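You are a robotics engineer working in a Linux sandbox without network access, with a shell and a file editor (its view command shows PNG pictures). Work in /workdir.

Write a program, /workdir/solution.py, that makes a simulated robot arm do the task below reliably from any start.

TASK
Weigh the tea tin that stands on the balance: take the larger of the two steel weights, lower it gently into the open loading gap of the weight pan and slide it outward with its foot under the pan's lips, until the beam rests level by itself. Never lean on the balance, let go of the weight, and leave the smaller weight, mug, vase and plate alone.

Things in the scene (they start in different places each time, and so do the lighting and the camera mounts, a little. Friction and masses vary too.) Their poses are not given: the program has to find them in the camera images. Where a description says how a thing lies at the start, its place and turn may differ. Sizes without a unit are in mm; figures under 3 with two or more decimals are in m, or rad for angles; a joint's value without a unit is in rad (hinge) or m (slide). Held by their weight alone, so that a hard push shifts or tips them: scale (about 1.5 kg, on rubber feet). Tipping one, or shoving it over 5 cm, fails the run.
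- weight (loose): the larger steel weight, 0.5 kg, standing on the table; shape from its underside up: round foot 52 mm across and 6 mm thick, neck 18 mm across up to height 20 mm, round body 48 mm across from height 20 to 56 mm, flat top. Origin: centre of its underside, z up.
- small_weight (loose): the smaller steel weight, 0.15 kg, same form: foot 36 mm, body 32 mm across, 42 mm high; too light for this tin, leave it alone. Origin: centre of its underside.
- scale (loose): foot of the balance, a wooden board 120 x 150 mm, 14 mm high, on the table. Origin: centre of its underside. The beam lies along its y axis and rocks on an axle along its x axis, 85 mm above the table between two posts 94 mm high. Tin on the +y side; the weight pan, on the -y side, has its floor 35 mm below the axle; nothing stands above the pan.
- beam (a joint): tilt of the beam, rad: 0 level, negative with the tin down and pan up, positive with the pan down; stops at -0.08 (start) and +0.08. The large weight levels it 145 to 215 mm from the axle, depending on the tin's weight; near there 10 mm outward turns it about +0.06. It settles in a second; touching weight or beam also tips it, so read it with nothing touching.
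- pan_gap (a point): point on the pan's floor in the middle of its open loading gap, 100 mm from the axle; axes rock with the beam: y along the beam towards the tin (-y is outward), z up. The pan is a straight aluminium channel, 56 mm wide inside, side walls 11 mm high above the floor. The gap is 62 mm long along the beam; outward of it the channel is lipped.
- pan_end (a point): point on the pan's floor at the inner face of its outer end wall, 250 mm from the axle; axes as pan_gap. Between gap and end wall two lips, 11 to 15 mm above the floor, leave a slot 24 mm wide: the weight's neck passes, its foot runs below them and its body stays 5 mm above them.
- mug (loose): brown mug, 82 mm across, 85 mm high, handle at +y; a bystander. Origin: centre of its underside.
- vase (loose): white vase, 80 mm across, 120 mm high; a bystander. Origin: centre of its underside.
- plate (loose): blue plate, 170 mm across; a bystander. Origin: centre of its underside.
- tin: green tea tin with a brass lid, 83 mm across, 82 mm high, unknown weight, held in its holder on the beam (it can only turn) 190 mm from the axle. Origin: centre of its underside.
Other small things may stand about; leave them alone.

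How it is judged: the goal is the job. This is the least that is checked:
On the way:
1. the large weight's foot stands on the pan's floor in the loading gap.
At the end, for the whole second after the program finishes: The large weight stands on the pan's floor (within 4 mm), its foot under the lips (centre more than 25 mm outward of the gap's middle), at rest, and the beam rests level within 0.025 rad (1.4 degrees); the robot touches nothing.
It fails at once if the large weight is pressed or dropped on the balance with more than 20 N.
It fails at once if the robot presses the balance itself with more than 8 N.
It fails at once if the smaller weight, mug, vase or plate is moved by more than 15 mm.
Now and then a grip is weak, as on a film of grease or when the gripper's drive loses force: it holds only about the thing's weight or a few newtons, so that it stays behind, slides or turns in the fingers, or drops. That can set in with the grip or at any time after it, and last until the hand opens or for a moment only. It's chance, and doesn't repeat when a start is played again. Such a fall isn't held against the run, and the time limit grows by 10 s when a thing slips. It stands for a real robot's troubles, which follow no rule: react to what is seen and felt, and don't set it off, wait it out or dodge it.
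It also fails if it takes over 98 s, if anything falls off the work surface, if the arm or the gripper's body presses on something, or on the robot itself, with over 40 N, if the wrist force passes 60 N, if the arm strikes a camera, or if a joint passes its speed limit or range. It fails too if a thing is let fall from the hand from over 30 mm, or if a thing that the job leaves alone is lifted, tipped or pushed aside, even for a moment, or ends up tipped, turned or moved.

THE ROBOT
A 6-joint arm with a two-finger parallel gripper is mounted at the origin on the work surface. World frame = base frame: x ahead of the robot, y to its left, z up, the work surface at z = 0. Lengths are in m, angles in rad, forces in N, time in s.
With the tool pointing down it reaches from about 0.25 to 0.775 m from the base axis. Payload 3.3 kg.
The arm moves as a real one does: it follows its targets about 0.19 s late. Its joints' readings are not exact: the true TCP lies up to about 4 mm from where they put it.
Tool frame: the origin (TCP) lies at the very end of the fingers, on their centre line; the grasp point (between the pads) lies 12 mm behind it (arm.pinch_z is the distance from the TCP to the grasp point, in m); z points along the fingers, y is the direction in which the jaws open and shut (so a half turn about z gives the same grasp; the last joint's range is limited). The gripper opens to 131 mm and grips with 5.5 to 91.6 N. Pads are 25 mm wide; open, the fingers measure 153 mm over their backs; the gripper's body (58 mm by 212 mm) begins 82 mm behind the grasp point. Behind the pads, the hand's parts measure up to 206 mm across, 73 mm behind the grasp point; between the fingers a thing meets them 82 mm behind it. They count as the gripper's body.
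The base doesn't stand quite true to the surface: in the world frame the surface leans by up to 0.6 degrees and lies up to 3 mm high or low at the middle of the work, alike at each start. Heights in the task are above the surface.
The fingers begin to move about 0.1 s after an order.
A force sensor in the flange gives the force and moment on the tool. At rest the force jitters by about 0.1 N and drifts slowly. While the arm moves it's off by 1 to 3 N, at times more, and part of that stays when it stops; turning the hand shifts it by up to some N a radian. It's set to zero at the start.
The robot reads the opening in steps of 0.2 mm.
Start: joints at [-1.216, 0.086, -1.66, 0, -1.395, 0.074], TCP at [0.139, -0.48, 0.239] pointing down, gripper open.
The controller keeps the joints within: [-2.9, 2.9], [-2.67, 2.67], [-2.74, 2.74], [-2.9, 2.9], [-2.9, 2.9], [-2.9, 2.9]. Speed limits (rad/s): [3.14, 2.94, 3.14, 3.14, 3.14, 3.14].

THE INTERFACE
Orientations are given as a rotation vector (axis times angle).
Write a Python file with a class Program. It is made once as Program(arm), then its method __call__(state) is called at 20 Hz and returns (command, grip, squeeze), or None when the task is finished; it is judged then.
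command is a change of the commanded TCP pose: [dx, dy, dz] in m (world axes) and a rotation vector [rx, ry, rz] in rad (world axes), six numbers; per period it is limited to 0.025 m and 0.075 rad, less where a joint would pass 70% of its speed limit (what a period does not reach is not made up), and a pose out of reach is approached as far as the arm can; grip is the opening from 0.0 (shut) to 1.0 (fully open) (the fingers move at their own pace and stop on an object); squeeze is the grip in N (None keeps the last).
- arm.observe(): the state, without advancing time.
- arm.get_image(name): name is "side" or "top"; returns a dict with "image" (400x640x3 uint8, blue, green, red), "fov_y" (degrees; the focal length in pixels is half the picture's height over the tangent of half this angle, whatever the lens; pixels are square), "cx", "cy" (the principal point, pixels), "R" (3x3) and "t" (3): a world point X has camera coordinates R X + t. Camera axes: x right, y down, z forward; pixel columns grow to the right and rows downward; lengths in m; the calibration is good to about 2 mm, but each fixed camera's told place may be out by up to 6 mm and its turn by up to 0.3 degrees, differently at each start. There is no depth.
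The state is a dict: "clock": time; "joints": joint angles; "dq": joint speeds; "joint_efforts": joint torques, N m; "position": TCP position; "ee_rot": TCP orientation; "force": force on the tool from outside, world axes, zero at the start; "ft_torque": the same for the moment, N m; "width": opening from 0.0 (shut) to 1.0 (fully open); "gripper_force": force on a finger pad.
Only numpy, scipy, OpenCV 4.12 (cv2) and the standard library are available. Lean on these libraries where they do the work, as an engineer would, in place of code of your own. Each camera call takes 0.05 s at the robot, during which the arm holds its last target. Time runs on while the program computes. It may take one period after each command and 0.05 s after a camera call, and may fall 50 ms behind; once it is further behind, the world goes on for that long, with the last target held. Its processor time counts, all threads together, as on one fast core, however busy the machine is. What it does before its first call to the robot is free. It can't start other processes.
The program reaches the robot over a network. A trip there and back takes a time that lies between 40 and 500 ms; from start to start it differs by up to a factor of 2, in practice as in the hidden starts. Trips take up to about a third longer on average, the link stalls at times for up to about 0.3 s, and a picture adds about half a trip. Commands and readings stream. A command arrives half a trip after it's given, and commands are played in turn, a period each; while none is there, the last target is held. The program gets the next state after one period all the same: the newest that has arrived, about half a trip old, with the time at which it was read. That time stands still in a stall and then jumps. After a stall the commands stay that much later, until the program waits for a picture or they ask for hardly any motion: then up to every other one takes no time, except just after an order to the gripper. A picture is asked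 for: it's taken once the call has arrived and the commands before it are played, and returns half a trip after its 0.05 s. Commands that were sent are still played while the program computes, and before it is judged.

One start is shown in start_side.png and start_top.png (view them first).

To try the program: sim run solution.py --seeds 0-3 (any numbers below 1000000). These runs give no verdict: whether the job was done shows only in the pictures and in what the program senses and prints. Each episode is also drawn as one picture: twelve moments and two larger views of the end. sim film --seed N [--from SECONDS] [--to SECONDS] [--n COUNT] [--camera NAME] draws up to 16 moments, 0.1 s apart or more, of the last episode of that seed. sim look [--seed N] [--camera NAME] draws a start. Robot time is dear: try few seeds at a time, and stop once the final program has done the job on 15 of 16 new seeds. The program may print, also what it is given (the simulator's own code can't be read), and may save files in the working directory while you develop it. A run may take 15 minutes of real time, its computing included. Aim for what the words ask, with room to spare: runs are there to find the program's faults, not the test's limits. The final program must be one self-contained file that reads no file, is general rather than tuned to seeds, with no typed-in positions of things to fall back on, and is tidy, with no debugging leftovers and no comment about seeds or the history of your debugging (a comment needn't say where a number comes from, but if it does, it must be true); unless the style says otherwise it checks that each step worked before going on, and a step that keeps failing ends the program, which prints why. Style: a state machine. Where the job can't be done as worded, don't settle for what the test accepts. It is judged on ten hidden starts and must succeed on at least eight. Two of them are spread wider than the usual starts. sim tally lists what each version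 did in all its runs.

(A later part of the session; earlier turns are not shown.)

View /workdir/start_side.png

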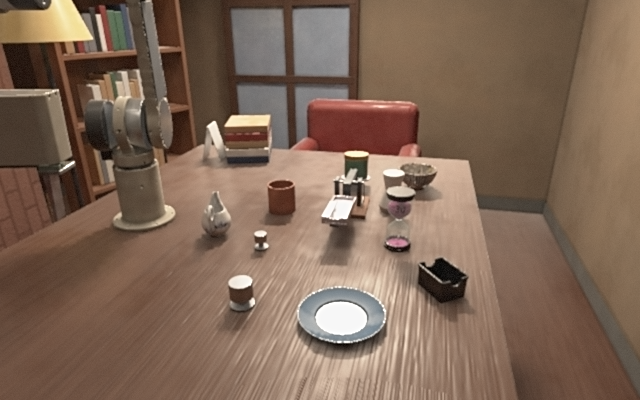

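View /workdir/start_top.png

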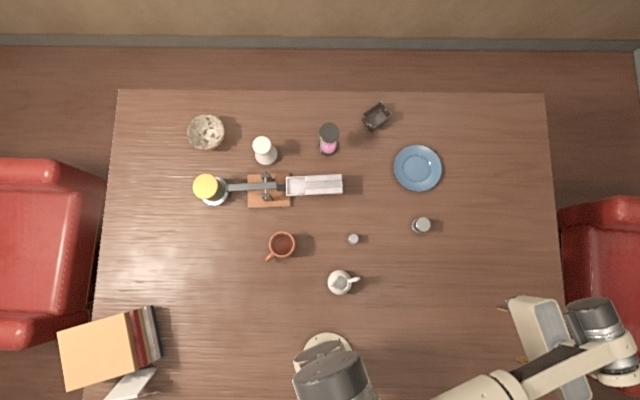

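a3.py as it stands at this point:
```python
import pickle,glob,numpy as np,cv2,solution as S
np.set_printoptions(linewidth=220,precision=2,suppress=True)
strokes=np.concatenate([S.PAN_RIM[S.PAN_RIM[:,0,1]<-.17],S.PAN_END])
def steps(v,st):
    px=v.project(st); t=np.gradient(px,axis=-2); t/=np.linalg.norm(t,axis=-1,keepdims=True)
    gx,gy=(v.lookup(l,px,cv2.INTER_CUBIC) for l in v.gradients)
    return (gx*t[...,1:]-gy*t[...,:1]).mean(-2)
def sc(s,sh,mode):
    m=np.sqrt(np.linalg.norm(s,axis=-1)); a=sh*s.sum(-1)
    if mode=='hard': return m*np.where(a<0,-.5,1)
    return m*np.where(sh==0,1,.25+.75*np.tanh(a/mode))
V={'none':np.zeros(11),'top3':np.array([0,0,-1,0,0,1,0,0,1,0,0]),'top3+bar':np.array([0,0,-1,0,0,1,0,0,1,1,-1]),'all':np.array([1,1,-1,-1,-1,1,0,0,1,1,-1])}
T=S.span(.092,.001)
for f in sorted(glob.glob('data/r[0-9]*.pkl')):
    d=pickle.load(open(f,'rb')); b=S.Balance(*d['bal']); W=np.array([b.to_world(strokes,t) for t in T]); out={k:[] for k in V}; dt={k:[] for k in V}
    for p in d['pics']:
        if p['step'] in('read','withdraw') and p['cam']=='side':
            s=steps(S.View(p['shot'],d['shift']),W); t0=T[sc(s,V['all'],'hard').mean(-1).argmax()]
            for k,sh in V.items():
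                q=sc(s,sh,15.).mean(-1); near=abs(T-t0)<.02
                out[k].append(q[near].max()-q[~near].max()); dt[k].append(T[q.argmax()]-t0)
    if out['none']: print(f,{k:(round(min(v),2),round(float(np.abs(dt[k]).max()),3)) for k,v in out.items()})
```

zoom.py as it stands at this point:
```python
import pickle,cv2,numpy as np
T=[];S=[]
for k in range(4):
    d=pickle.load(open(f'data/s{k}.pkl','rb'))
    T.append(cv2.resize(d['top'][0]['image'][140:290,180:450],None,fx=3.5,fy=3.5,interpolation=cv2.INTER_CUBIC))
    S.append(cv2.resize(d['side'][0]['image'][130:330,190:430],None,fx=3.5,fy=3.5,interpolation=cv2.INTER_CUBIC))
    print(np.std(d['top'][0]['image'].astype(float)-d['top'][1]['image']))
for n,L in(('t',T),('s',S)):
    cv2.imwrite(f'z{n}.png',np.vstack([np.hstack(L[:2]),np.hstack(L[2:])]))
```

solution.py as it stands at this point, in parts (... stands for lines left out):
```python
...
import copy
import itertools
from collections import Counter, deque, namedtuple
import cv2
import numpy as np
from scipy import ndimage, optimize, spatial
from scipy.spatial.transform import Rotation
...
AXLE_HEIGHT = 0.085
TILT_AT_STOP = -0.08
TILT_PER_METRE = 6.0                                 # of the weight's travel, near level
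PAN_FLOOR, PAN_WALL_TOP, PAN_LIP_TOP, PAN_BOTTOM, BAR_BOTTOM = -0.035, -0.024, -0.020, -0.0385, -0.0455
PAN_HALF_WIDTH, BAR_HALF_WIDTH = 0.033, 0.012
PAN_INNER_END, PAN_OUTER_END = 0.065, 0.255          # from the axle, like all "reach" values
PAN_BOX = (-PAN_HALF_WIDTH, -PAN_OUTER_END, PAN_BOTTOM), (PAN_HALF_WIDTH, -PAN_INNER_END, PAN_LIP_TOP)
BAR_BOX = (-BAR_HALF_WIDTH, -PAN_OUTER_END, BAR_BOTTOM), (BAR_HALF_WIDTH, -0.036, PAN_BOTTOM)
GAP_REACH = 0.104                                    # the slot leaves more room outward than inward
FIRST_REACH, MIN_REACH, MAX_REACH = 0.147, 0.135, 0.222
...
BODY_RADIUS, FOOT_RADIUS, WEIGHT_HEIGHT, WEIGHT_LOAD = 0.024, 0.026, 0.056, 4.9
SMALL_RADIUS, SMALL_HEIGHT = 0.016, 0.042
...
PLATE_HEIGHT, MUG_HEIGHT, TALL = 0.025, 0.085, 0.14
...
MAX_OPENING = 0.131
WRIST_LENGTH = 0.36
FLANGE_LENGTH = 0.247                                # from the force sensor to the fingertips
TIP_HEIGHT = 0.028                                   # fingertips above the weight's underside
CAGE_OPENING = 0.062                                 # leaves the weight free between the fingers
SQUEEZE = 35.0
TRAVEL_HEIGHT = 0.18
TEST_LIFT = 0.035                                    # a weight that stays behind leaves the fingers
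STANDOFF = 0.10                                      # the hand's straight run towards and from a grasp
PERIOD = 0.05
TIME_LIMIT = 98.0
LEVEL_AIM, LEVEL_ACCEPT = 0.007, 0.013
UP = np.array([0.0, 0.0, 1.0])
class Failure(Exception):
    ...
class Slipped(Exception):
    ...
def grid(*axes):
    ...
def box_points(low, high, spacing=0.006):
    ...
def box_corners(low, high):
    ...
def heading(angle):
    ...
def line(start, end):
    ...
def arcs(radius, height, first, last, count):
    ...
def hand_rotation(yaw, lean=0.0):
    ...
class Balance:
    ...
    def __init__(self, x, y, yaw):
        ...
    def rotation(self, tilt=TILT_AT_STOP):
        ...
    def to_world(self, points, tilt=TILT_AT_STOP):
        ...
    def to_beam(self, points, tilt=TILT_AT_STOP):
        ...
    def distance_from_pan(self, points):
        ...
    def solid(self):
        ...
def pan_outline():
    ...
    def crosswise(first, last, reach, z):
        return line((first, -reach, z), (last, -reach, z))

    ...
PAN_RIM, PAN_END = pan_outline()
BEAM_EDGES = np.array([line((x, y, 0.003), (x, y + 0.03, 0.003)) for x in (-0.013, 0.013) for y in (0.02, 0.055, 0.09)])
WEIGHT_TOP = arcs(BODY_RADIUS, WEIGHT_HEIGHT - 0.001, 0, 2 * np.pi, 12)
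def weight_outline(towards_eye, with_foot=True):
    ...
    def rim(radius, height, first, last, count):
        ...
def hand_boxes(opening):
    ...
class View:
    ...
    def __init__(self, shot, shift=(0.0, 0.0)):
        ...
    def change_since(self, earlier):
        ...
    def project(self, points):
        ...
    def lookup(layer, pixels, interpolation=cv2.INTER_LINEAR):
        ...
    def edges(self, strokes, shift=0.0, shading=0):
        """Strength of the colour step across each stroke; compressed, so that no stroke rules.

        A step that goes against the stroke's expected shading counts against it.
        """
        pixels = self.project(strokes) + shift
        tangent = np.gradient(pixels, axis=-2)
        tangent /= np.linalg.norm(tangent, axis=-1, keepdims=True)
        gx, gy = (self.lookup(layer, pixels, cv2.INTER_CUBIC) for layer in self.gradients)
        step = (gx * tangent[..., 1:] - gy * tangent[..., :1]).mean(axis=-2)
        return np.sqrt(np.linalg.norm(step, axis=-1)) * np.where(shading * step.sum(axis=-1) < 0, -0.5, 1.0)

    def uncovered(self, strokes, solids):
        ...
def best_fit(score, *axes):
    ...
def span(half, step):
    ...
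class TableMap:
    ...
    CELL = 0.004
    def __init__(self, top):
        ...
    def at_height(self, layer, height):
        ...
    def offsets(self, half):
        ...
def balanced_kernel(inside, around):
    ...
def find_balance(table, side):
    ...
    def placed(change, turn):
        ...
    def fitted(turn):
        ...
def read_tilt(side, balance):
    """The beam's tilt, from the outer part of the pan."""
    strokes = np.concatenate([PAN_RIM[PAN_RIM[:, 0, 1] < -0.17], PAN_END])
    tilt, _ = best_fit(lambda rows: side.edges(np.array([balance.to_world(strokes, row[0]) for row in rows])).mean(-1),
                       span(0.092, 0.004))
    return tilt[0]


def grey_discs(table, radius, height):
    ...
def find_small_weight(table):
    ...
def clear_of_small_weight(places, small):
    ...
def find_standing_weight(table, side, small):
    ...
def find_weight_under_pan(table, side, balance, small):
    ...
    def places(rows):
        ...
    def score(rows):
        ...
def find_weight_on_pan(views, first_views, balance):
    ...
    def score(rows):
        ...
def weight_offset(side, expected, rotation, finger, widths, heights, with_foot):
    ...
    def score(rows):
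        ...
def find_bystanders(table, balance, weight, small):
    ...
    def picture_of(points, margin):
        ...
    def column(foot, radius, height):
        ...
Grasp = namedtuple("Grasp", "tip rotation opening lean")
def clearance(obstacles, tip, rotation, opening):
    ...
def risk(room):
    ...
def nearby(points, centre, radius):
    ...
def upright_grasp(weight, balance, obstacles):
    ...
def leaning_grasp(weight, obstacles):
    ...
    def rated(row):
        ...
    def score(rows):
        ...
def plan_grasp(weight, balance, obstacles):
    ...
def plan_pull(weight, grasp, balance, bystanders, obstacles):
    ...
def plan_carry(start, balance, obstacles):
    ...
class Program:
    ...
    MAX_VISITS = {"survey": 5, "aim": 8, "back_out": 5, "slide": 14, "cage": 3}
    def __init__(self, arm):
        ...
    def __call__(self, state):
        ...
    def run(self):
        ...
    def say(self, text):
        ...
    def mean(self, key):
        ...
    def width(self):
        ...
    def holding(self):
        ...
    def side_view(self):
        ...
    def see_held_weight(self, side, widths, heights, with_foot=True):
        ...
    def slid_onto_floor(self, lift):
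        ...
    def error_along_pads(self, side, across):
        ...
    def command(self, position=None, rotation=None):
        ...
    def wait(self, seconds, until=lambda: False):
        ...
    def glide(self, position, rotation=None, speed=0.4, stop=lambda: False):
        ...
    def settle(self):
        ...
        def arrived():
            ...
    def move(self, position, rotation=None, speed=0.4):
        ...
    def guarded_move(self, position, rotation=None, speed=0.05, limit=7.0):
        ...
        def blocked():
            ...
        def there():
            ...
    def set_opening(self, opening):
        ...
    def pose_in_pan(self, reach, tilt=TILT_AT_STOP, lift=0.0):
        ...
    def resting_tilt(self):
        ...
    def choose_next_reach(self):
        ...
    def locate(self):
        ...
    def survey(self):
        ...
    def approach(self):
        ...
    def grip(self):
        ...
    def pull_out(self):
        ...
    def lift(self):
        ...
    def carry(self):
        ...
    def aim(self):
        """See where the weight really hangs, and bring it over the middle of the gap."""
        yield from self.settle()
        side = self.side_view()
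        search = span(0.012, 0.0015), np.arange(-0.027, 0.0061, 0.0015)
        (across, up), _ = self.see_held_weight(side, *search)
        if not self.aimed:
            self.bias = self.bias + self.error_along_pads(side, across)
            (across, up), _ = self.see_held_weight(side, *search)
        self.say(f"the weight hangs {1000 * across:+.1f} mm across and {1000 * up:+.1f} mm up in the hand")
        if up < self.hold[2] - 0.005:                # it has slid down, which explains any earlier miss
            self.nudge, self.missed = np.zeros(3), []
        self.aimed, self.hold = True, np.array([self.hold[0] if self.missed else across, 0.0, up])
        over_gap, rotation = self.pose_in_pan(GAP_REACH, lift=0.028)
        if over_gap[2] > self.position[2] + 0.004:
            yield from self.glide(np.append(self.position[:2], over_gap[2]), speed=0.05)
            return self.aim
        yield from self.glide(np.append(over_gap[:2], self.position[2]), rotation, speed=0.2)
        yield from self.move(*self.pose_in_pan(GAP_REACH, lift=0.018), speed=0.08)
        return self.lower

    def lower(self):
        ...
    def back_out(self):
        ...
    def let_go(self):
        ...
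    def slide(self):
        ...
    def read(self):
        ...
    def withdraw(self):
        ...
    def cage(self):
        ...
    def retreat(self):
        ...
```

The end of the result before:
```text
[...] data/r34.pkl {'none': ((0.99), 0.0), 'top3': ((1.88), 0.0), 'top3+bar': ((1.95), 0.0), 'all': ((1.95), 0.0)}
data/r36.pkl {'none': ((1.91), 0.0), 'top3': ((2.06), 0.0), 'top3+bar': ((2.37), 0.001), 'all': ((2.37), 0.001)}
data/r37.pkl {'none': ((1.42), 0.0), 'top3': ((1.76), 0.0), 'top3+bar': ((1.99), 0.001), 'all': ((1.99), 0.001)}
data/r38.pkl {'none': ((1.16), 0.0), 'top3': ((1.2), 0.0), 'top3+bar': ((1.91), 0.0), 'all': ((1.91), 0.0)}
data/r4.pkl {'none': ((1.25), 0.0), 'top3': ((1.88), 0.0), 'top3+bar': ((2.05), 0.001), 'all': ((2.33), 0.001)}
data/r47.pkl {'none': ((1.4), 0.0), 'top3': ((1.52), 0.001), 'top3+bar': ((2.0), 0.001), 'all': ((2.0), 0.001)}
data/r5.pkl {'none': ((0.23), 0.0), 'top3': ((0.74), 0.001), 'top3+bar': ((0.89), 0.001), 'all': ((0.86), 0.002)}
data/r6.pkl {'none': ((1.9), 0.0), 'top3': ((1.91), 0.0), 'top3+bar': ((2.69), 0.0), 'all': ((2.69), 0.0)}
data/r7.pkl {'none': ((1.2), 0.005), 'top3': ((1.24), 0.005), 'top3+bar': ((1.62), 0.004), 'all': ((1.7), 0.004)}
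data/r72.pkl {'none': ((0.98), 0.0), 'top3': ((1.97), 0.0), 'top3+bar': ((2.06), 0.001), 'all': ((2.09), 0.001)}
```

```bash
cd /workdir && cat > a4.py <<'P'
import pickle,glob,numpy as np,cv2,solution as S
from scipy.spatial.transform import Rotation as R
np.set_printoptions(linewidth=220,precision=1,suppress=True)
def mk(mode):
    def edges(self,strokes,shift=0.0,shading=0):
        px=self.project(strokes)+shift; t=np.gradient(px,axis=-2); t/=np.linalg.norm(t,axis=-1,keepdims=True)
        gx,gy=(self.lookup(l,px,cv2.INTER_CUBIC) for l in self.gradients)
        s=(gx*t[...,1:]-gy*t[...,:1]).mean(-2); m=np.sqrt(np.linalg.norm(s,axis=-1)); a=shading*s.sum(-1)
        if mode=='hard': return m*np.where(a<0,-.5,1)
        if mode=='none': return m
        if mode[0]=='t': return m*np.where(shading==0,1,.25+.75*np.tanh(a/float(mode[1:])))
        if mode[0]=='e': return m*(1.5*np.exp(np.minimum(a,0)/float(mode[1:]))-.5)
    return edges
rng=np.random.default_rng(0); tot={}
for f in sorted(glob.glob('data/r[0-9]*.pkl')):
    d=pickle.load(open(f,'rb')); P=[p for p in d['pics'] if p['step']=='aim']
    if not P: continue
    p=P[-1]; rot=R.from_quat(p['rot']); pr=d['extra'].get('probe'); line=f[5:-4].ljust(5)
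    truth=None if pr is None else pr[2][0]*1e3+(pr[1][1]-pr[1][0])/2
    line+=' truth %5s'%('' if truth is None else '%.1f'%truth)
    for mode in('hard','t8','t20','e15','e40'):
        S.View.edges=mk(mode); res=[]
        for i in range(8):
            sh=dict(p['shot']); sh['image']=p['shot']['image']+rng.normal(0,2.,p['shot']['image'].shape); v=S.View(sh,d['shift'])
            j=rng.uniform(-.00075,.00075,3)*(1,0,1); tip=p['st']['position']-p['bias']; up=rot*S.hand_rotation(0).inv()
            fin=tip+rot.apply(S.box_corners((-0.0125,.024,-0.085),(0.0125,.031,0)))
            o,q=S.weight_offset(v,tip+rot.apply([0,0,S.TIP_HEIGHT]),up,fin,S.span(.012,.0015)+j[0],np.arange(-.027,.0061,.0015)+j[2],True); res.append(o*1e3)
        res=np.array(res); line+=' | %s %5.1f±%.1f %5.1f±%.1f'%(mode,res[:,0].mean(),res[:,0].std(),res[:,1].mean(),res[:,1].std())
        tot.setdefault(mode,[]).append((res[:,0].std(),np.nan if truth is None else res[:,0].mean()-truth))
    print(line)
for m,v in tot.items(): v=np.array(v); print(m,v[:,0].mean().round(2),v[:,0].max().round(2),np.nanmean(v[:,1]).round(2),np.nanstd(v[:,1]).round(2))
P
python3 a4.py
```

```text
r0    truth       | hard   2.2±0.1   0.0±0.0 | t8   2.2±0.1   0.0±0.0 | t20   2.1±0.1  -0.0±0.0 | e15   2.1±0.1   0.0±0.0 | e40   2.0±0.1   0.0±0.1
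r1    truth   1.0 | hard   2.5±0.1  -0.2±0.1 | t8   2.6±0.1  -0.4±0.1 | t20   2.6±0.1  -0.3±0.1 | e15   2.8±0.2  -0.4±0.1 | e40   2.6±0.1  -0.2±0.1
r100  truth       | hard  -0.7±0.6  -0.9±0.1 | t8  -0.1±0.6  -0.9±0.1 | t20   0.2±0.0  -0.8±0.0 | e15   0.1±0.1  -0.9±0.0 | e40   0.3±0.0  -0.9±0.0
r103  truth       | hard   2.3±0.6   1.5±0.4 | t8   2.3±0.5   1.4±0.2 | t20   2.6±0.1   1.5±0.0 | e15   2.6±0.1   1.5±0.1 | e40   2.3±0.6   1.7±0.3
r105  truth       | hard   0.4±0.1  -0.9±0.1 | t8   0.3±0.1  -0.9±0.0 | t20   0.5±0.1  -0.9±0.0 | e15   0.4±0.1  -0.9±0.0 | e40   0.4±0.2  -0.9±0.0
r106  truth   1.5 | hard   0.7±0.1  -1.1±0.1 | t8   0.7±0.1  -1.0±0.1 | t20   0.7±0.1  -1.1±0.1 | e15   0.8±0.1  -0.8±0.1 | e40   0.8±0.1  -0.8±0.1
r12   truth       | hard  -0.2±0.1  -3.5±0.1 | t8  -0.1±0.1  -3.8±0.1 | t20  -0.1±0.1  -3.7±0.1 | e15  -0.2±0.1  -3.5±0.1 | e40  -0.3±0.1  -3.5±0.1
r2    truth  -0.6 | hard  -2.0±0.2   1.8±0.1 | t8  -1.9±0.2   1.8±0.1 | t20  -2.1±0.1   1.7±0.0 | e15  -1.5±0.2   1.9±0.1 | e40  -1.8±0.3   1.8±0.0
r23   truth       | hard  -0.3±0.1   1.2±0.1 | t8  -0.3±0.0   1.3±0.1 | t20  -0.2±0.1   1.4±0.1 | e15  -0.2±0.1   1.3±0.1 | e40  -0.2±0.1   1.3±0.0
r3    truth   1.7 | hard   1.9±0.1  -0.1±0.0 | t8   1.8±0.1  -0.0±0.0 | t20   2.0±0.0  -0.0±0.0 | e15   1.9±0.0  -0.1±0.0 | e40   1.9±0.0  -0.1±0.0
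r30   truth       | hard   7.7±8.0 -26.9±0.4 | t8   2.2±9.8 -27.2±0.5 | t20   9.6±6.5 -26.9±0.2 | e15   9.8±6.6 -27.1±0.4 | e40   9.6±6.7 -23.3±10.4
r31   truth       | hard   0.5±0.1 -16.8±0.0 | t8   0.5±0.1 -16.8±0.1 | t20   0.6±0.1 -16.8±0.1 | e15   0.5±0.1 -16.7±0.0 | e40   0.5±0.1 -16.8±0.1
r32   truth       | hard  -0.1±0.2 -15.5±0.1 | t8  -0.6±0.0 -15.6±0.1 | t20  -0.5±0.2 -15.7±0.1 | e15  -0.5±0.0 -15.7±0.0 | e40  -0.6±0.0 -15.7±0.0
r33   truth       | hard  -5.9±10.7 -22.2±8.9 | t8   0.2±11.8 -17.3±10.0 | t20   3.1±11.7 -14.9±9.6 | e15  -4.8±10.4 -19.6±9.9 | e40   3.2±11.9 -14.8±9.8
r34   truth       | hard   1.3±0.0   2.0±0.1 | t8   1.3±0.0   1.9±0.0 | t20   1.3±0.0   2.0±0.1 | e15   1.3±0.1   2.0±0.0 | e40   1.3±0.0   1.9±0.0
r35   truth       | hard  -5.9±10.7 -16.4±0.8 | t8 -12.0±0.3 -16.8±0.1 | t20 -12.2±0.3 -17.0±0.1 | e15  -8.9±8.1 -16.7±0.6 | e40  -6.1±10.7 -15.7±2.1
r36   truth       | hard   0.1±0.1  -2.9±0.1 | t8   0.3±0.0  -2.7±0.1 | t20   0.2±0.1  -3.0±0.1 | e15   0.1±0.0  -3.1±0.1 | e40  -0.0±0.1  -3.3±0.1
r37   truth       | hard   2.2±0.1  -2.5±0.0 | t8   2.1±0.1  -2.5±0.0 | t20   2.1±0.0  -2.5±0.0 | e15   2.1±0.1  -2.5±0.0 | e40   2.1±0.0  -2.5±0.0
r38   truth       | hard   0.8±0.0  -1.8±0.1 | t8   0.8±0.1  -1.8±0.0 | t20   0.8±0.1  -2.0±0.1 | e15   0.9±0.1  -2.0±0.0 | e40   0.8±0.1  -1.9±0.1
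r4    truth  -0.8 | hard  -1.2±0.2  -0.3±0.3 | t8  -1.1±0.1  -0.2±0.1 | t20  -1.4±0.1  -0.2±0.1 | e15  -1.3±0.1  -0.1±0.1 | e40  -1.3±0.1  -0.1±0.1
r40   truth       | hard  -1.7±0.1  -0.4±0.1 | t8  -1.7±0.1  -0.6±0.0 | t20  -1.8±0.1  -0.6±0.1 | e15  -2.0±0.1  -0.4±0.1 | e40  -1.9±0.1  -0.4±0.1
r41   truth       | hard   0.5±0.0   0.5±0.0 | t8   0.5±0.1   0.5±0.0 | t20   0.5±0.0   0.5±0.0 | e15   0.5±0.0   0.5±0.0 | e40   0.6±0.0   0.5±0.0
r42   truth       | hard   0.1±0.3  -2.4±0.2 | t8  -0.1±0.2  -2.7±0.1 | t20  -0.3±0.0  -2.8±0.1 | e15  -0.3±0.1  -2.7±0.0 | e40  -0.4±0.1  -2.7±0.1
r43   truth       | hard   1.6±0.1  -0.4±0.0 | t8   1.9±0.1  -0.3±0.0 | t20   1.9±0.1  -0.3±0.0 | e15   1.6±0.0  -0.4±0.0 | e40   1.5±0.5  -0.5±0.2
r47   truth  -0.5 | hard   0.4±0.1   4.4±0.0 | t8   0.4±0.1   4.4±0.0 | t20   0.5±0.1   4.4±0.1 | e15   0.4±0.1   4.4±0.1 | e40   0.4±0.1   4.4±0.0
r5    truth   0.8 | hard   1.0±0.2  -1.4±0.5 | t8   0.8±0.1  -1.9±0.1 | t20   0.7±0.0  -2.0±0.0 | e15   0.8±0.1  -1.9±0.1 | e40   0.8±0.1  -2.0±0.1
r6    truth   1.3 | hard   2.0±0.1  -0.1±0.1 | t8   2.0±0.1  -0.1±0.1 | t20   1.8±0.1  -0.2±0.1 | e15   2.0±0.0  -0.1±0.1 | e40   1.9±0.1  -0.2±0.1
r7    truth  -1.0 | hard  -0.8±0.1   0.8±0.2 | t8  -0.8±0.1   0.9±0.2 | t20  -0.9±0.1   0.6±0.2 | e15  -0.8±0.0   0.8±0.1 | e40  -0.8±0.1   0.8±0.2
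r72   truth   0.6 | hard   1.8±0.1  -1.4±0.1 | t8   1.9±0.1  -1.2±0.0 | t20   1.5±0.1  -1.6±0.1 | e15   1.7±0.1  -1.4±0.1 | e40   1.4±0.1  -1.8±0.1
hard 1.14 10.73 0.22 0.87
t8 0.86 11.84 0.25 0.88
t20 0.7 11.67 0.15 0.9
e15 0.93 10.36 0.28 0.82
e40 1.12 11.86 0.17 0.81
```

```bash
cd /workdir && cp solution.py sol_v16.py && python3 - <<'P'
s=open('solution.py').read()
def rep(a,b):
    global s
    assert s.count(a)==1,a
    s=s.replace(a,b)
rep("""        return line((first, -reach, z), (last, -reach, z))
""","""        return line((min(first, last), -reach, z), (max(first, last), -reach, z))
""")
rep("""        return np.sqrt(np.linalg.norm(step, axis=-1)) * np.where(shading * step.sum(axis=-1) < 0, -0.5, 1.0)
""","""        agreement = np.where(shading == 0, 1.0, 0.25 + 0.75 * np.tanh(shading * step.sum(axis=-1) / 20))
        return np.sqrt(np.linalg.norm(step, axis=-1)) * agreement
""")
rep('''    """The beam's tilt, from the outer part of the pan."""
    strokes = np.concatenate([PAN_RIM[PAN_RIM[:, 0, 1] < -0.17], PAN_END])
    tilt, _ = best_fit(lambda rows: side.edges(np.array([balance.to_world(strokes, row[0]) for row in rows])).mean(-1),
                       span(0.092, 0.004))
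    return tilt[0]
''','''    """The beam's tilt, from the outer part of the pan. Its end is darker than its top and the ground."""
    strokes = np.concatenate([PAN_RIM[PAN_RIM[:, 0, 1] < -0.17], PAN_END])
    _, y, z = strokes[:, 0].T
    shading = (y == -PAN_OUTER_END) * np.sign(z - PAN_BOTTOM)

    def score(rows):
        return side.edges(np.array([balance.to_world(strokes, tilt) for tilt, in rows]), shading=shading).mean(-1)

    return best_fit(score, span(0.092, 0.002))[0][0]
''')
rep("""        if up < self.hold[2] - 0.005:                # it has slid down, which explains any earlier miss
""","""        if up < self.hold[2] - 0.005 or abs(across - self.hold[0]) > 0.0015:    # this explains any earlier miss
""")
open('solution.py','w').write(s)
P
cat > a5.py <<'P'
import pickle,glob,numpy as np,solution as S,sol_v16 as O
from scipy.spatial.transform import Rotation as R
np.set_printoptions(linewidth=220,precision=3,suppress=True)
strokes=np.concatenate([S.PAN_RIM[S.PAN_RIM[:,0,1]<-.17],S.PAN_END]); _,y,z=strokes[:,0].T; sh=(y==-S.PAN_OUTER_END)*np.sign(z-S.PAN_BOTTOM); print(sh)
T=S.span(.092,.001)
for f in sorted(glob.glob('data/r[0-9]*.pkl')):
    d=pickle.load(open(f,'rb')); b=S.Balance(*d['bal']); W=np.array([b.to_world(strokes,t) for t in T]); m=[];dt=[]; o=[]
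    side0=[p for p in d['pics'] if p['cam']=='side'][0]['shot']; e=[M.read_tilt(M.View(side0,d['shift']),b)+.08 for M in(O,S)]
    for p in d['pics']:
        if p['step'] in('read','withdraw') and p['cam']=='side':
            v=S.View(p['shot'],d['shift']); t=S.read_tilt(v,b); q=v.edges(W,shading=sh).mean(-1); near=abs(T-t)<.02
            m.append(q[near].max()-q[~near].max()); t0=O.read_tilt(O.View(p['shot'],d['shift']),b); dt.append((round(t-e[1],3),round(t0-e[0],3)))
        if p['step']=='lower':
            pass
    if m: print(f,'margin %.2f'%min(m),'err',np.array(e),[(float(a),float(c)) for a,c in dt if abs(a-c)>.0015])
    first=[[p for p in d['pics'] if p['cam']==c][0]['shot'] for c in('top','side')]
    sv=[p for p in d['pics'] if p['step']=='survey']
    for a,c in zip(sv[::2],sv[1::2]):
        r=[]
        for M in(O,S):
            bf=M.best_fit; q=[]
            def spy(*a,bf=bf): x=bf(*a); q.append(x[1]); return x
            M.best_fit=spy
            r.append((M.find_weight_on_pan((M.View(a['shot']),M.View(c['shot'],d['shift'])),(M.View(first[0]),M.View(first[1],d['shift'])),b),round(float(q[0]),1))); M.best_fit=bf
        print('   onpan',f,r)
P
python3 a5.py
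cat > a6.py <<'P'
import pickle,numpy as np,solution as S,sol_v16 as O
E=[]
for k in range(80):
    d=pickle.load(open(f'data/s{k}.pkl','rb')); r=[]
    for M in(O,S):
        tb=M.TableMap(M.View(d['top'][0])); b,sh=M.find_balance(tb,M.View(d['side'][0])); v=M.View(d['side'][0],sh); sm=M.find_small_weight(tb)
        r.append((M.read_tilt(v,b),M.find_standing_weight(tb,v,sm)))
    E.append((r[0][0],r[1][0]))
    if r[1][1] is None or r[0][1] is None or np.abs(r[0][1]-r[1][1]).max()>1e-4: print(k,r)
E=np.array(E); print(E.mean(0),E.std(0),E.min(0),E.max(0))
P
python3 a6.py
```

```text
[ 0.  0.  1.  0.  0.  1.  0.  0.  1.  0. -1.]
   onpan data/r0.pkl [(None, 0.0), (None, 0.0)]
data/r1.pkl margin 1.32 err [0.002 0.001] [(-0.007, -0.009), (-0.007, -0.009), (-0.007, -0.009), (-0.007, -0.009), (-0.007, -0.009)]
   onpan data/r1.pkl [(None, 0.0), (None, 0.0)]
data/r100.pkl margin 2.48 err [-0.001 -0.001] []
data/r103.pkl margin 2.25 err [0. 0.] []
   onpan data/r103.pkl [(None, 1.6), (None, 1.6)]
data/r105.pkl margin 1.26 err [0.003 0.002] []
data/r12.pkl margin 1.44 err [0.002 0.002] []
   onpan data/r12.pkl [(None, 0.0), (None, 0.0)]
   onpan data/r12.pkl [(None, 1.4), (None, 1.4)]
data/r2.pkl margin 2.61 err [0.001 0.001] []
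   onpan data/r2.pkl [(None, 0.0), (None, 0.0)]
data/r23.pkl margin 2.75 err [0.002 0.002] []
   onpan data/r23.pkl [(None, 0.0), (None, 0.0)]
   onpan data/r23.pkl [(None, 1.6), (None, 1.6)]
data/r3.pkl margin 2.07 err [-0.001 -0.001] []
   onpan data/r3.pkl [(None, 0.0), (None, 0.0)]
   onpan data/r30.pkl [(None, 0.0), (None, 0.0)]
data/r31.pkl margin 2.46 err [0.003 0.002] []
   onpan data/r31.pkl [(None, 0.0), (None, 0.0)]
data/r32.pkl margin 1.97 err [0.002 0.002] []
   onpan data/r32.pkl [(None, 0.0), (None, 0.0)]
   onpan data/r33.pkl [(None, 0.0), (None, 0.0)]
   onpan data/r33.pkl [(array([ 0.009, -0.083, -0.039]), 10.4), (array([ 0.009, -0.083, -0.039]), 10.3)]
data/r34.pkl margin 1.92 err [-0.001 -0.001] []
   onpan data/r34.pkl [(None, 0.0), (None, 0.0)]
   onpan data/r34.pkl [(array([-0.001, -0.099, -0.035]), 11.0), (array([-0.001, -0.099, -0.035]), 11.0)]
   onpan data/r35.pkl [(None, 0.0), (None, 0.0)]
   onpan data/r35.pkl [(None, 1.3), (None, 1.4)]
   onpan data/r35.pkl [(None, 1.3), (None, 1.3)]
   onpan data/r35.pkl [(None, 1.3), (None, 1.3)]
   onpan data/r35.pkl [(None, 1.3), (None, 1.3)]
data/r36.pkl margin 2.53 err [-0. -0.] []
   onpan data/r36.pkl [(None, 0.0), (None, 0.0)]
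data/r37.pkl margin 2.08 err [ 0. -0.] []
   onpan data/r37.pkl [(None, 0.0), (None, 0.0)]
data/r38.pkl margin 1.27 err [0. 0.] []
   onpan data/r38.pkl [(None, -0.0), (None, 0.0)]
   onpan data/r38.pkl [(array([ 0.   , -0.095, -0.037]), 11.2), (array([-0.   , -0.095, -0.037]), 11.2)]
data/r4.pkl margin 2.00 err [0.003 0.002] []
   onpan data/r4.pkl [(None, 0.0), (None, 0.0)]
data/r47.pkl margin 1.54 err [0.003 0.003] []
data/r5.pkl margin 0.79 err [0. 0.] [(-0.074, -0.072), (-0.074, -0.072)]
   onpan data/r5.pkl [(None, 0.0), (None, 0.0)]
data/r6.pkl margin 2.16 err [-0.001 -0.001] []
   onpan data/r6.pkl [(None, 0.0), (None, 0.0)]
data/r7.pkl margin 2.58 err [0.001 0.001] []
   onpan data/r7.pkl [(None, 0.0), (None, 0.0)]
   onpan data/r7.pkl [(None, 1.3), (None, 1.3)]
   onpan data/r7.pkl [(None, 1.3), (None, 1.3)]
data/r72.pkl margin 2.03 err [-0.001 -0.001] []
   onpan data/r72.pkl [(None, 2.7), (None, 2.7)]
   onpan data/r72.pkl [(None, 2.7), (None, 2.7)]
12 [(np.float64(-0.07879999999999998), None), (np.float64(-0.07882499999999999), None)]
23 [(np.float64(-0.07804999999999998), None), (np.float64(-0.07829999999999998), None)]
72 [(np.float64(-0.08149999999999999), None), (np.float64(-0.08083749999999999), None)]
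[-0.07939219 -0.07937266] [0.00118854 0.00115169] [-0.081725  -0.0815875] [-0.076525 -0.076525]
```

```bash
cd /workdir && python3 - <<'P'
s=open('solution.py').read()
a="""        return side.edges(np.array([balance.to_world(strokes, tilt) for tilt, in rows]), shading=shading).mean(-1)

    return best_fit(score, span(0.092, 0.002))[0][0]
"""
b="""        return side.edges(np.array([balance.to_world(strokes, tilt) for tilt in rows[:, 0]]), shading=shading).mean(-1)

    tilt, _ = best_fit(score, span(0.092, 0.002))
    return tilt[0]
"""
assert a in s; open('solution.py','w').write(s.replace(a,b))
P
awk 'length>120' solution.py; sim run solution.py --seeds 110-117
```

```text
seed 110: ran (53.84 s, 0.23 s of it while the program computed)
  peaks (forces smoothed over 0.04 s; joint_speed as a share of its limit): {'wrist_N': 6.08, 'joint_speed': 0.23}
  printed:
      0.0 s  balance at [0.553 0.113], turned +0.10
      0.0 s  weight at [ 0.316 -0.318  0.   ]
      9.2 s  gripped; the weight stood -0.5 mm off centre
     14.8 s  the weight hangs -2.3 mm across and +0.6 mm up in the hand
     19.0 s  touched down +12.4 mm from where the floor should be
     19.4 s  the foot is not on the floor; lifting it off
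     23.4 s  the weight hangs -2.0 mm across and -0.2 mm up in the hand
     32.0 s  touched down +2.0 mm from where the floor should be
     37.4 s  weight at 147.0 mm: tilt -0.081
     40.7 s  weight at 162.0 mm: tilt -0.080
     44.8 s  weight at 177.0 mm: tilt -0.057
     49.3 s  weight at 186.0 mm: tilt -0.006
     52.4 s  done: the beam rests at -0.004 with the weight 186 mm out
seed 111: ran (51.39 s, 0.23 s of it while the program computed)
  peaks (forces smoothed over 0.04 s; joint_speed as a share of its limit): {'wrist_N': 5.99, 'joint_speed': 0.2}
  printed:
      0.0 s  balance at [ 0.488 -0.002], turned +0.17
      0.0 s  weight at [ 0.507 -0.355  0.   ]
      8.8 s  gripped; the weight stood -9.4 mm off centre
     14.4 s  the weight hangs -0.3 mm across and +0.9 mm up in the hand
     19.1 s  touched down +10.0 mm from where the floor should be
     19.6 s  the foot is not on the floor; lifting it off
     23.5 s  the weight hangs +1.1 mm across and +0.6 mm up in the hand
     33.2 s  touched down +0.3 mm from where the floor should be
     38.5 s  weight at 147.0 mm: tilt -0.080
     43.1 s  weight at 162.0 mm: tilt -0.009
     46.6 s  weight at 163.5 mm: tilt +0.002
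     50.0 s  done: the beam rests at +0.002 with the weight 164 mm out
seed 112: ran (41.29 s, 0.24 s of it while the program computed)
  peaks (forces smoothed over 0.04 s; joint_speed as a share of its limit): {'wrist_N': 5.81, 'joint_speed': 0.28}
  printed:
      0.0 s  balance at [0.458 0.234], turned -0.14
      0.0 s  weight at [ 0.43  -0.219  0.   ]
      8.1 s  gripped; the weight stood +4.3 mm off centre
     13.9 s  the weight hangs +0.8 mm across and +2.7 mm up in the hand
     21.6 s  touched down +2.7 mm from where the floor should be
     27.0 s  weight at 147.0 mm: tilt -0.084
     30.0 s  weight at 162.0 mm: tilt -0.084
     34.0 s  weight at 177.0 mm: tilt -0.032
     37.1 s  weight at 182.1 mm: tilt +0.001
     39.9 s  done: the beam rests at +0.002 with the weight 182 mm out
seed 113: ran (42.18 s, 0.23 s of it while the program computed)
  peaks (forces smoothed over 0.04 s; joint_speed as a share of its limit): {'wrist_N': 6.11, 'joint_speed': 0.38}
  printed:
      0.0 s  balance at [0.668 0.132], turned +0.14
      0.0 s  weight at [0.548 0.07  0.   ]
      9.0 s  gripped; the weight stood +0.7 mm off centre
     13.2 s  the weight hangs -0.3 mm across and -2.3 mm up in the hand
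     22.9 s  touched down +0.0 mm from where the floor should be
     27.9 s  weight at 147.0 mm: tilt -0.081
     30.9 s  weight at 162.0 mm: tilt -0.081
     34.9 s  weight at 177.0 mm: tilt -0.018
     38.0 s  weight at 179.8 mm: tilt +0.006
     40.8 s  done: the beam rests at +0.006 with the weight 180 mm out
seed 114: ran (43.17 s, 0.23 s of it while the program computed)
  peaks (forces smoothed over 0.04 s; joint_speed as a share of its limit): {'wrist_N': 6.13, 'joint_speed': 0.2}
  printed:
      0.0 s  balance at [ 0.584 -0.019], turned +0.20
      0.0 s  weight at [ 0.459 -0.272  0.   ]
      8.4 s  gripped; the weight stood -8.9 mm off centre
     12.9 s  the weight hangs +2.3 mm across and -2.2 mm up in the hand
     23.0 s  touched down -0.6 mm from where the floor should be
     28.2 s  weight at 147.0 mm: tilt -0.079
     31.4 s  weight at 162.0 mm: tilt -0.079
     35.5 s  weight at 177.0 mm: tilt -0.035
     38.9 s  weight at 182.5 mm: tilt -0.002
     41.8 s  done: the beam rests at -0.002 with the weight 183 mm out
seed 115: ran (34.38 s, 0.28 s of it while the program computed)
  peaks (forces smoothed over 0.04 s; joint_speed as a share of its limit): {'wrist_N': 6.13, 'joint_speed': 0.29}
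  printed:
      0.0 s  balance at [0.538 0.108], turned +0.25
      0.0 s  weight at [ 0.475 -0.1    0.   ]
      8.8 s  gripped; the weight stood -1.0 mm off centre
     13.0 s  the weight hangs -1.2 mm across and +0.3 mm up in the hand
     21.3 s  touched down +1.6 mm from where the floor should be
     27.1 s  weight at 147.0 mm: tilt -0.028
     30.2 s  weight at 151.5 mm: tilt +0.002
     33.0 s  done: the beam rests at +0.003 with the weight 151 mm out
seed 116: ran (42.48 s, 0.25 s of it while the program computed)
  peaks (forces smoothed over 0.04 s; joint_speed as a share of its limit): {'wrist_N': 6.09, 'joint_speed': 0.4}
  printed:
      0.0 s  balance at [0.595 0.169], turned +0.31
      0.0 s  weight at [0.472 0.01  0.   ]
      9.2 s  gripped; the weight stood +4.8 mm off centre
     13.6 s  the weight hangs +0.8 mm across and -4.4 mm up in the hand
     25.1 s  touched down -2.2 mm from where the floor should be
     30.4 s  weight at 147.0 mm: tilt -0.077
     34.3 s  weight at 162.0 mm: tilt -0.039
     37.9 s  weight at 168.2 mm: tilt -0.001
     41.1 s  done: the beam rests at -0.001 with the weight 168 mm out
seed 117: ran (36.83 s, 0.27 s of it while the program computed)
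  peaks (forces smoothed over 0.04 s; joint_speed as a share of its limit): {'wrist_N': 6.06, 'joint_speed': 0.33}
  printed:
      0.0 s  balance at [0.498 0.224], turned +0.02
      0.0 s  weight at [ 0.533 -0.101  0.   ]
      8.2 s  gripped; the weight stood +4.2 mm off centre
     13.7 s  the weight hangs +0.8 mm across and +0.4 mm up in the hand
     23.1 s  touched down +0.2 mm from where the floor should be
     28.9 s  weight at 147.0 mm: tilt -0.044
     32.3 s  weight at 153.9 mm: tilt -0.003
     35.4 s  done: the beam rests at -0.001 with the weight 154 mm out
seed 110 drawn, picture: /workdir/pics/film_128_110.png
seed 111 drawn, picture: /workdir/pics/film_128_111.png
seed 112 drawn, picture: /workdir/pics/film_128_112.png
seed 113 drawn, picture: /workdir/pics/film_128_113.png
seed 114 drawn, picture: /workdir/pics/film_128_114.png
seed 115 drawn, picture: /workdir/pics/film_128_115.png
seed 116 drawn, picture: /workdir/pics/film_128_116.png
seed 117 drawn, picture: /workdir/pics/film_128_117.png
8 run
```

```bash
cd /workdir && sim run solution.py --seeds 118-125; sim tally | tail -5
```

```text
seed 118: ran (40.55 s, 0.29 s of it while the program computed)
  peaks (forces smoothed over 0.04 s; joint_speed as a share of its limit): {'wrist_N': 6.08, 'joint_speed': 0.36}
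  printed:
      0.0 s  balance at [0.597 0.065], turned -0.05
      0.0 s  weight at [ 0.482 -0.057  0.   ]
      9.0 s  gripped; the weight stood +2.3 mm off centre
     13.2 s  the weight hangs -1.3 mm across and -1.5 mm up in the hand
     20.1 s  touched down +3.7 mm from where the floor should be
     25.2 s  weight at 147.0 mm: tilt -0.081
     28.3 s  weight at 162.0 mm: tilt -0.081
     32.5 s  weight at 177.0 mm: tilt -0.033
     36.3 s  weight at 182.3 mm: tilt +0.001
     39.2 s  done: the beam rests at +0.001 with the weight 182 mm out
seed 119: ran (44.45 s, 0.29 s of it while the program computed)
  peaks (forces smoothed over 0.04 s; joint_speed as a share of its limit): {'wrist_N': 5.75, 'joint_speed': 0.22}
  printed:
      0.0 s  balance at [0.498 0.251], turned -0.08
      0.0 s  weight at [ 0.35  -0.244  0.   ]
      8.4 s  gripped; the weight stood +4.0 mm off centre
     13.6 s  the weight hangs -1.8 mm across and +0.4 mm up in the hand
     22.0 s  touched down +1.7 mm from where the floor should be
     27.1 s  weight at 147.0 mm: tilt -0.080
     30.1 s  weight at 162.0 mm: tilt -0.081
     33.2 s  weight at 177.0 mm: tilt -0.081
     37.2 s  weight at 192.0 mm: tilt -0.022
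     40.3 s  weight at 195.4 mm: tilt +0.007
     43.1 s  done: the beam rests at +0.007 with the weight 195 mm out
seed 120: ran (41.67 s, 0.3 s of it while the program computed)
  peaks (forces smoothed over 0.04 s; joint_speed as a share of its limit): {'wrist_N': 6.07, 'joint_speed': 0.29}
  printed:
      0.0 s  balance at [0.62  0.161], turned +0.17
      0.0 s  weight at [ 0.509 -0.2    0.   ]
      7.9 s  gripped; the weight stood -8.3 mm off centre
     12.6 s  the weight hangs -0.3 mm across and -2.4 mm up in the hand
     22.8 s  touched down -0.6 mm from where the floor should be
     27.8 s  weight at 147.0 mm: tilt -0.080
     30.8 s  weight at 162.0 mm: tilt -0.080
     34.1 s  weight at 177.0 mm: tilt -0.054
     37.6 s  weight at 185.6 mm: tilt -0.006
     40.3 s  done: the beam rests at -0.005 with the weight 186 mm out
seed 121: ran (45.43 s, 0.26 s of it while the program computed)
  peaks (forces smoothed over 0.04 s; joint_speed as a share of its limit): {'wrist_N': 6.14, 'joint_speed': 0.27}
  printed:
      0.0 s  balance at [0.659 0.104], turned +0.13
      0.0 s  weight at [ 0.492 -0.167  0.   ]
      8.9 s  gripped; the weight stood -6.6 mm off centre
     13.7 s  the weight hangs +0.3 mm across and -3.9 mm up in the hand
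     24.9 s  touched down -1.6 mm from where the floor should be
     30.1 s  weight at 147.0 mm: tilt -0.080
     33.2 s  weight at 162.0 mm: tilt -0.080
     36.9 s  weight at 177.0 mm: tilt -0.075
     41.1 s  weight at 192.0 mm: tilt +0.007
     44.0 s  done: the beam rests at +0.007 with the weight 192 mm out
seed 122: ran (37.59 s, 0.27 s of it while the program computed)
  peaks (forces smoothed over 0.04 s; joint_speed as a share of its limit): {'wrist_N': 5.74, 'joint_speed': 0.22}
  printed:
      0.0 s  balance at [0.565 0.062], turned -0.04
      0.0 s  weight at [ 0.416 -0.276  0.   ]
      8.4 s  gripped; the weight stood -3.0 mm off centre
     13.2 s  the weight hangs +1.3 mm across and -3.7 mm up in the hand
     21.6 s  touched down +1.6 mm from where the floor should be
     26.4 s  weight at 147.0 mm: tilt -0.083
     30.2 s  weight at 162.0 mm: tilt -0.042
     33.6 s  weight at 168.6 mm: tilt -0.002
     36.2 s  done: the beam rests at -0.000 with the weight 169 mm out
seed 123: ran (41.84 s, 0.22 s of it while the program computed)
  peaks (forces smoothed over 0.04 s; joint_speed as a share of its limit): {'wrist_N': 6.07, 'joint_speed': 0.38}
  printed:
      0.0 s  balance at [0.656 0.   ], turned -0.06
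      0.0 s  weight at [0.541 0.057 0.   ]
      8.7 s  gripped; the weight stood +5.0 mm off centre
     13.2 s  the weight hangs -0.4 mm across and -2.6 mm up in the hand
     22.8 s  touched down -0.3 mm from where the floor should be
     27.7 s  weight at 147.0 mm: tilt -0.079
     30.6 s  weight at 162.0 mm: tilt -0.079
     34.6 s  weight at 177.0 mm: tilt -0.008
     37.6 s  weight at 178.3 mm: tilt +0.001
     40.5 s  done: the beam rests at +0.001 with the weight 178 mm out
seed 124: ran (36.15 s, 0.28 s of it while the program computed)
  peaks (forces smoothed over 0.04 s; joint_speed as a share of its limit): {'wrist_N': 5.81, 'joint_speed': 0.27}
  printed:
      0.0 s  balance at [0.531 0.202], turned +0.22
      0.0 s  weight at [ 0.541 -0.136  0.   ]
      8.8 s  gripped; the weight stood -5.4 mm off centre
     14.1 s  the weight hangs +1.9 mm across and +1.1 mm up in the hand
     22.8 s  touched down +1.2 mm from where the floor should be
     27.9 s  weight at 147.0 mm: tilt -0.078
     32.0 s  weight at 162.0 mm: tilt +0.006
     34.8 s  done: the beam rests at +0.006 with the weight 162 mm out
seed 125: ran (44.65 s, 0.23 s of it while the program computed)
  peaks (forces smoothed over 0.04 s; joint_speed as a share of its limit): {'wrist_N': 6.1, 'joint_speed': 0.37}
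  printed:
      0.0 s  balance at [0.641 0.026], turned -0.07
      0.0 s  weight at [ 0.498 -0.035  0.   ]
      8.5 s  gripped; the weight stood -1.8 mm off centre
     12.5 s  the weight hangs -0.0 mm across and -2.2 mm up in the hand
     22.2 s  touched down +0.1 mm from where the floor should be
     27.2 s  weight at 147.0 mm: tilt -0.081
     30.2 s  weight at 162.0 mm: tilt -0.081
     33.0 s  weight at 177.0 mm: tilt -0.081
     36.9 s  weight at 192.0 mm: tilt -0.040
     40.6 s  weight at 198.4 mm: tilt -0.003
     43.3 s  done: the beam rests at -0.002 with the weight 198 mm out
seed 118 drawn, picture: /workdir/pics/film_136_118.png
seed 119 drawn, picture: /workdir/pics/film_136_119.png
seed 120 drawn, picture: /workdir/pics/film_136_120.png
seed 121 drawn, picture: /workdir/pics/film_136_121.png
seed 122 drawn, picture: /workdir/pics/film_136_122.png
seed 123 drawn, picture: /workdir/pics/film_136_123.png
seed 124 drawn, picture: /workdir/pics/film_136_124.png
seed 125 drawn, picture: /workdir/pics/film_136_125.png
8 run
version 15, dbg.py: 2 runs, on seeds 47,72; peak wrist force 16 N, highest fall 0 mm, largest shift of a thing to be left alone 0 mm
version 16, solution.py: 10 runs, on seeds 100-109; peak wrist force 16 N, highest fall 5 mm, largest shift of a thing to be left alone 0 mm
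version 17, dbg.py: 3 runs, on seeds 100,103,105; peak wrist force 14 N, highest fall 0 mm, largest shift of a thing to be left alone 0 mm
version 18, dbg.py: 1 runs, on seeds 106; peak wrist force 6 N, highest fall 0 mm, largest shift of a thing to be left alone 0 mm
version 19, solution.py as it stands: 16 runs, on seeds 110-125; peak wrist force 6 N, highest fall 0 mm, largest shift of a thing to be left alone 0 mm
```

```bash
cd /workdir && python3 - <<'P'
import cv2,glob,numpy as np
T=[]
for k in range(110,126):
    im=cv2.imread(glob.glob(f'pics/film_*_{k}.png')[0])[675:,600:]
    c=cv2.resize(im[130:370,190:450],None,fx=1.4,fy=1.4,interpolation=cv2.INTER_CUBIC); cv2.putText(c,str(k),(5,20),0,.7,(0,255,255),2); T.append(c)
cv2.imwrite('z.png',np.vstack([np.hstack(T[i:i+4]) for i in range(0,16,4)]))
P
grep -nE "seed|debug|TODO|open\(|pickle" solution.py; wc -l solution.py
```

View /workdir/z.png

View /workdir/pics/film_128_110.png

```text
1020 solution.py
```

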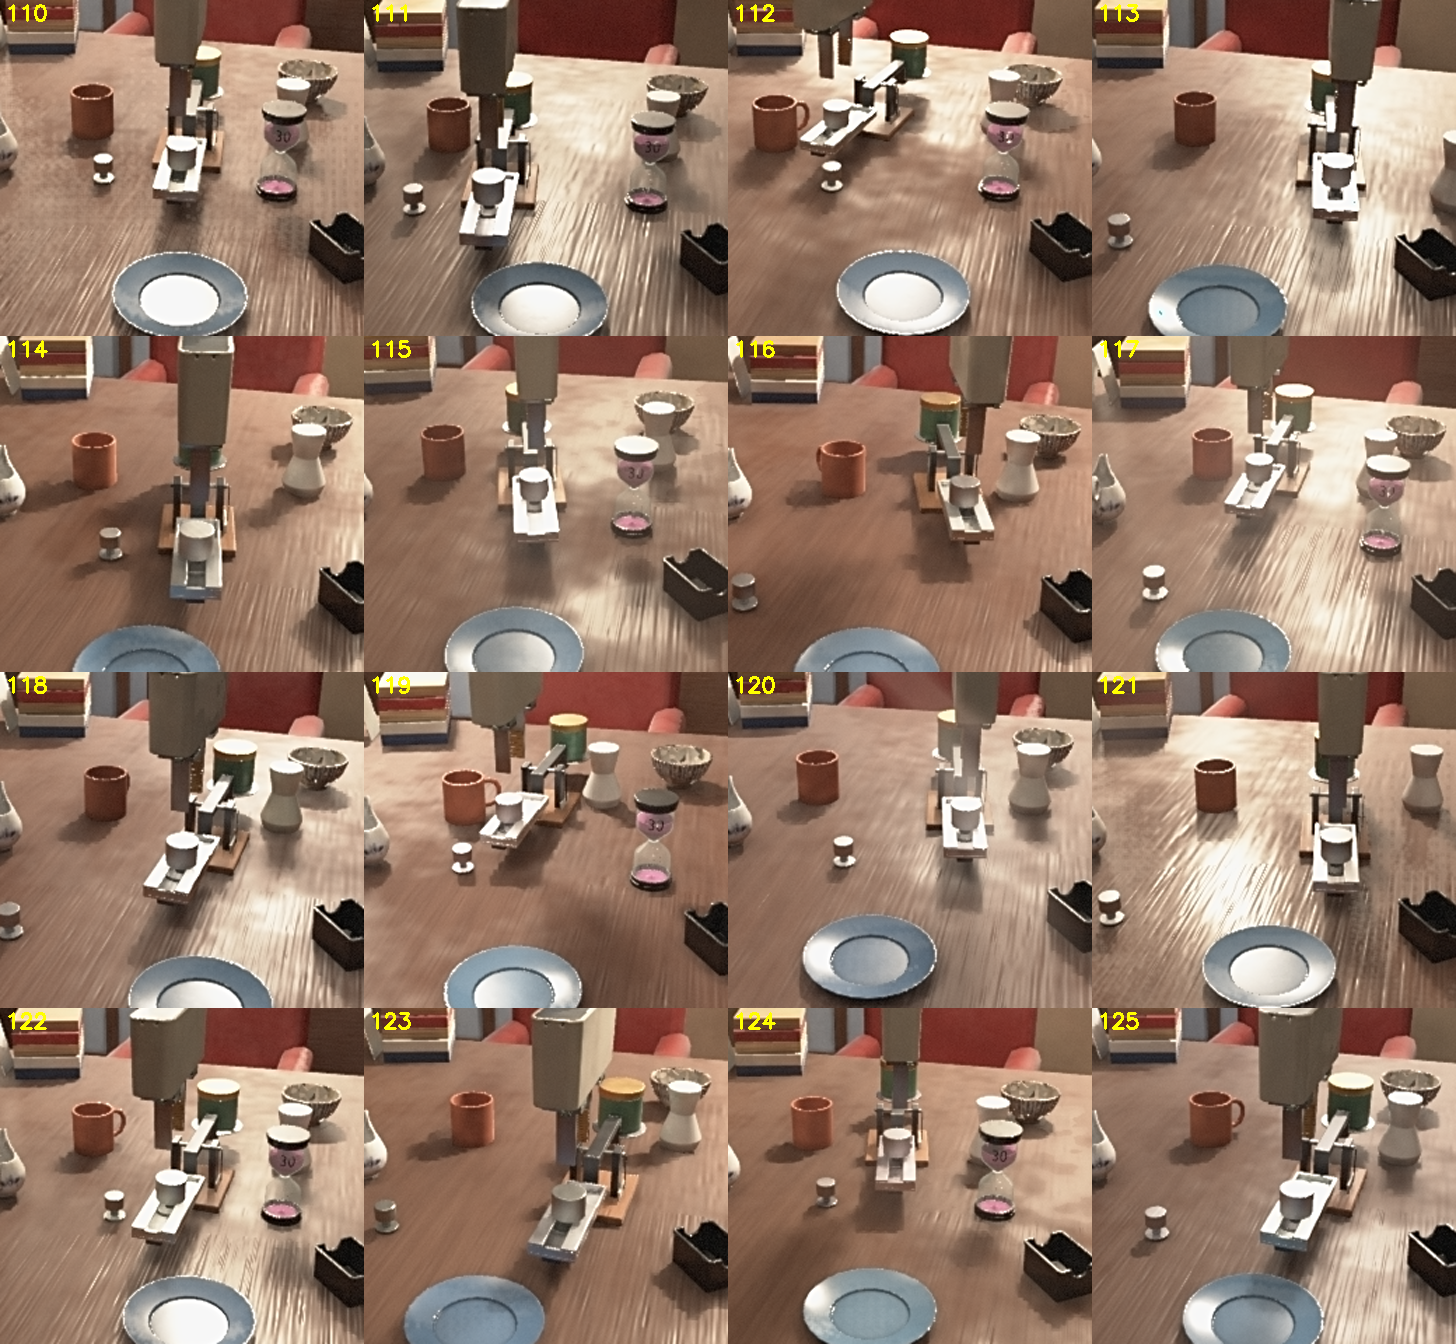

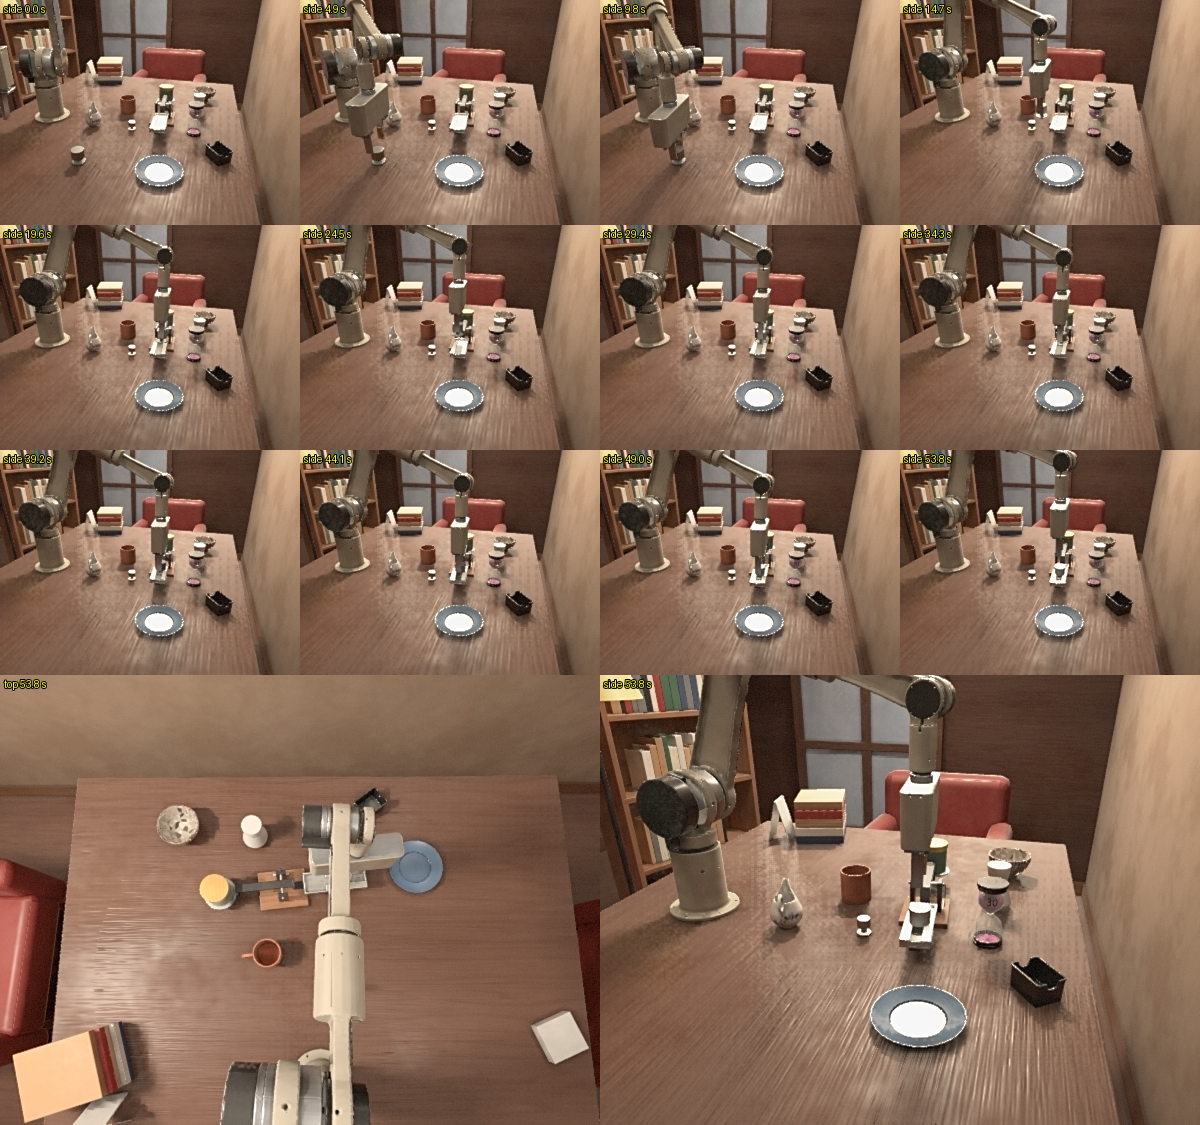

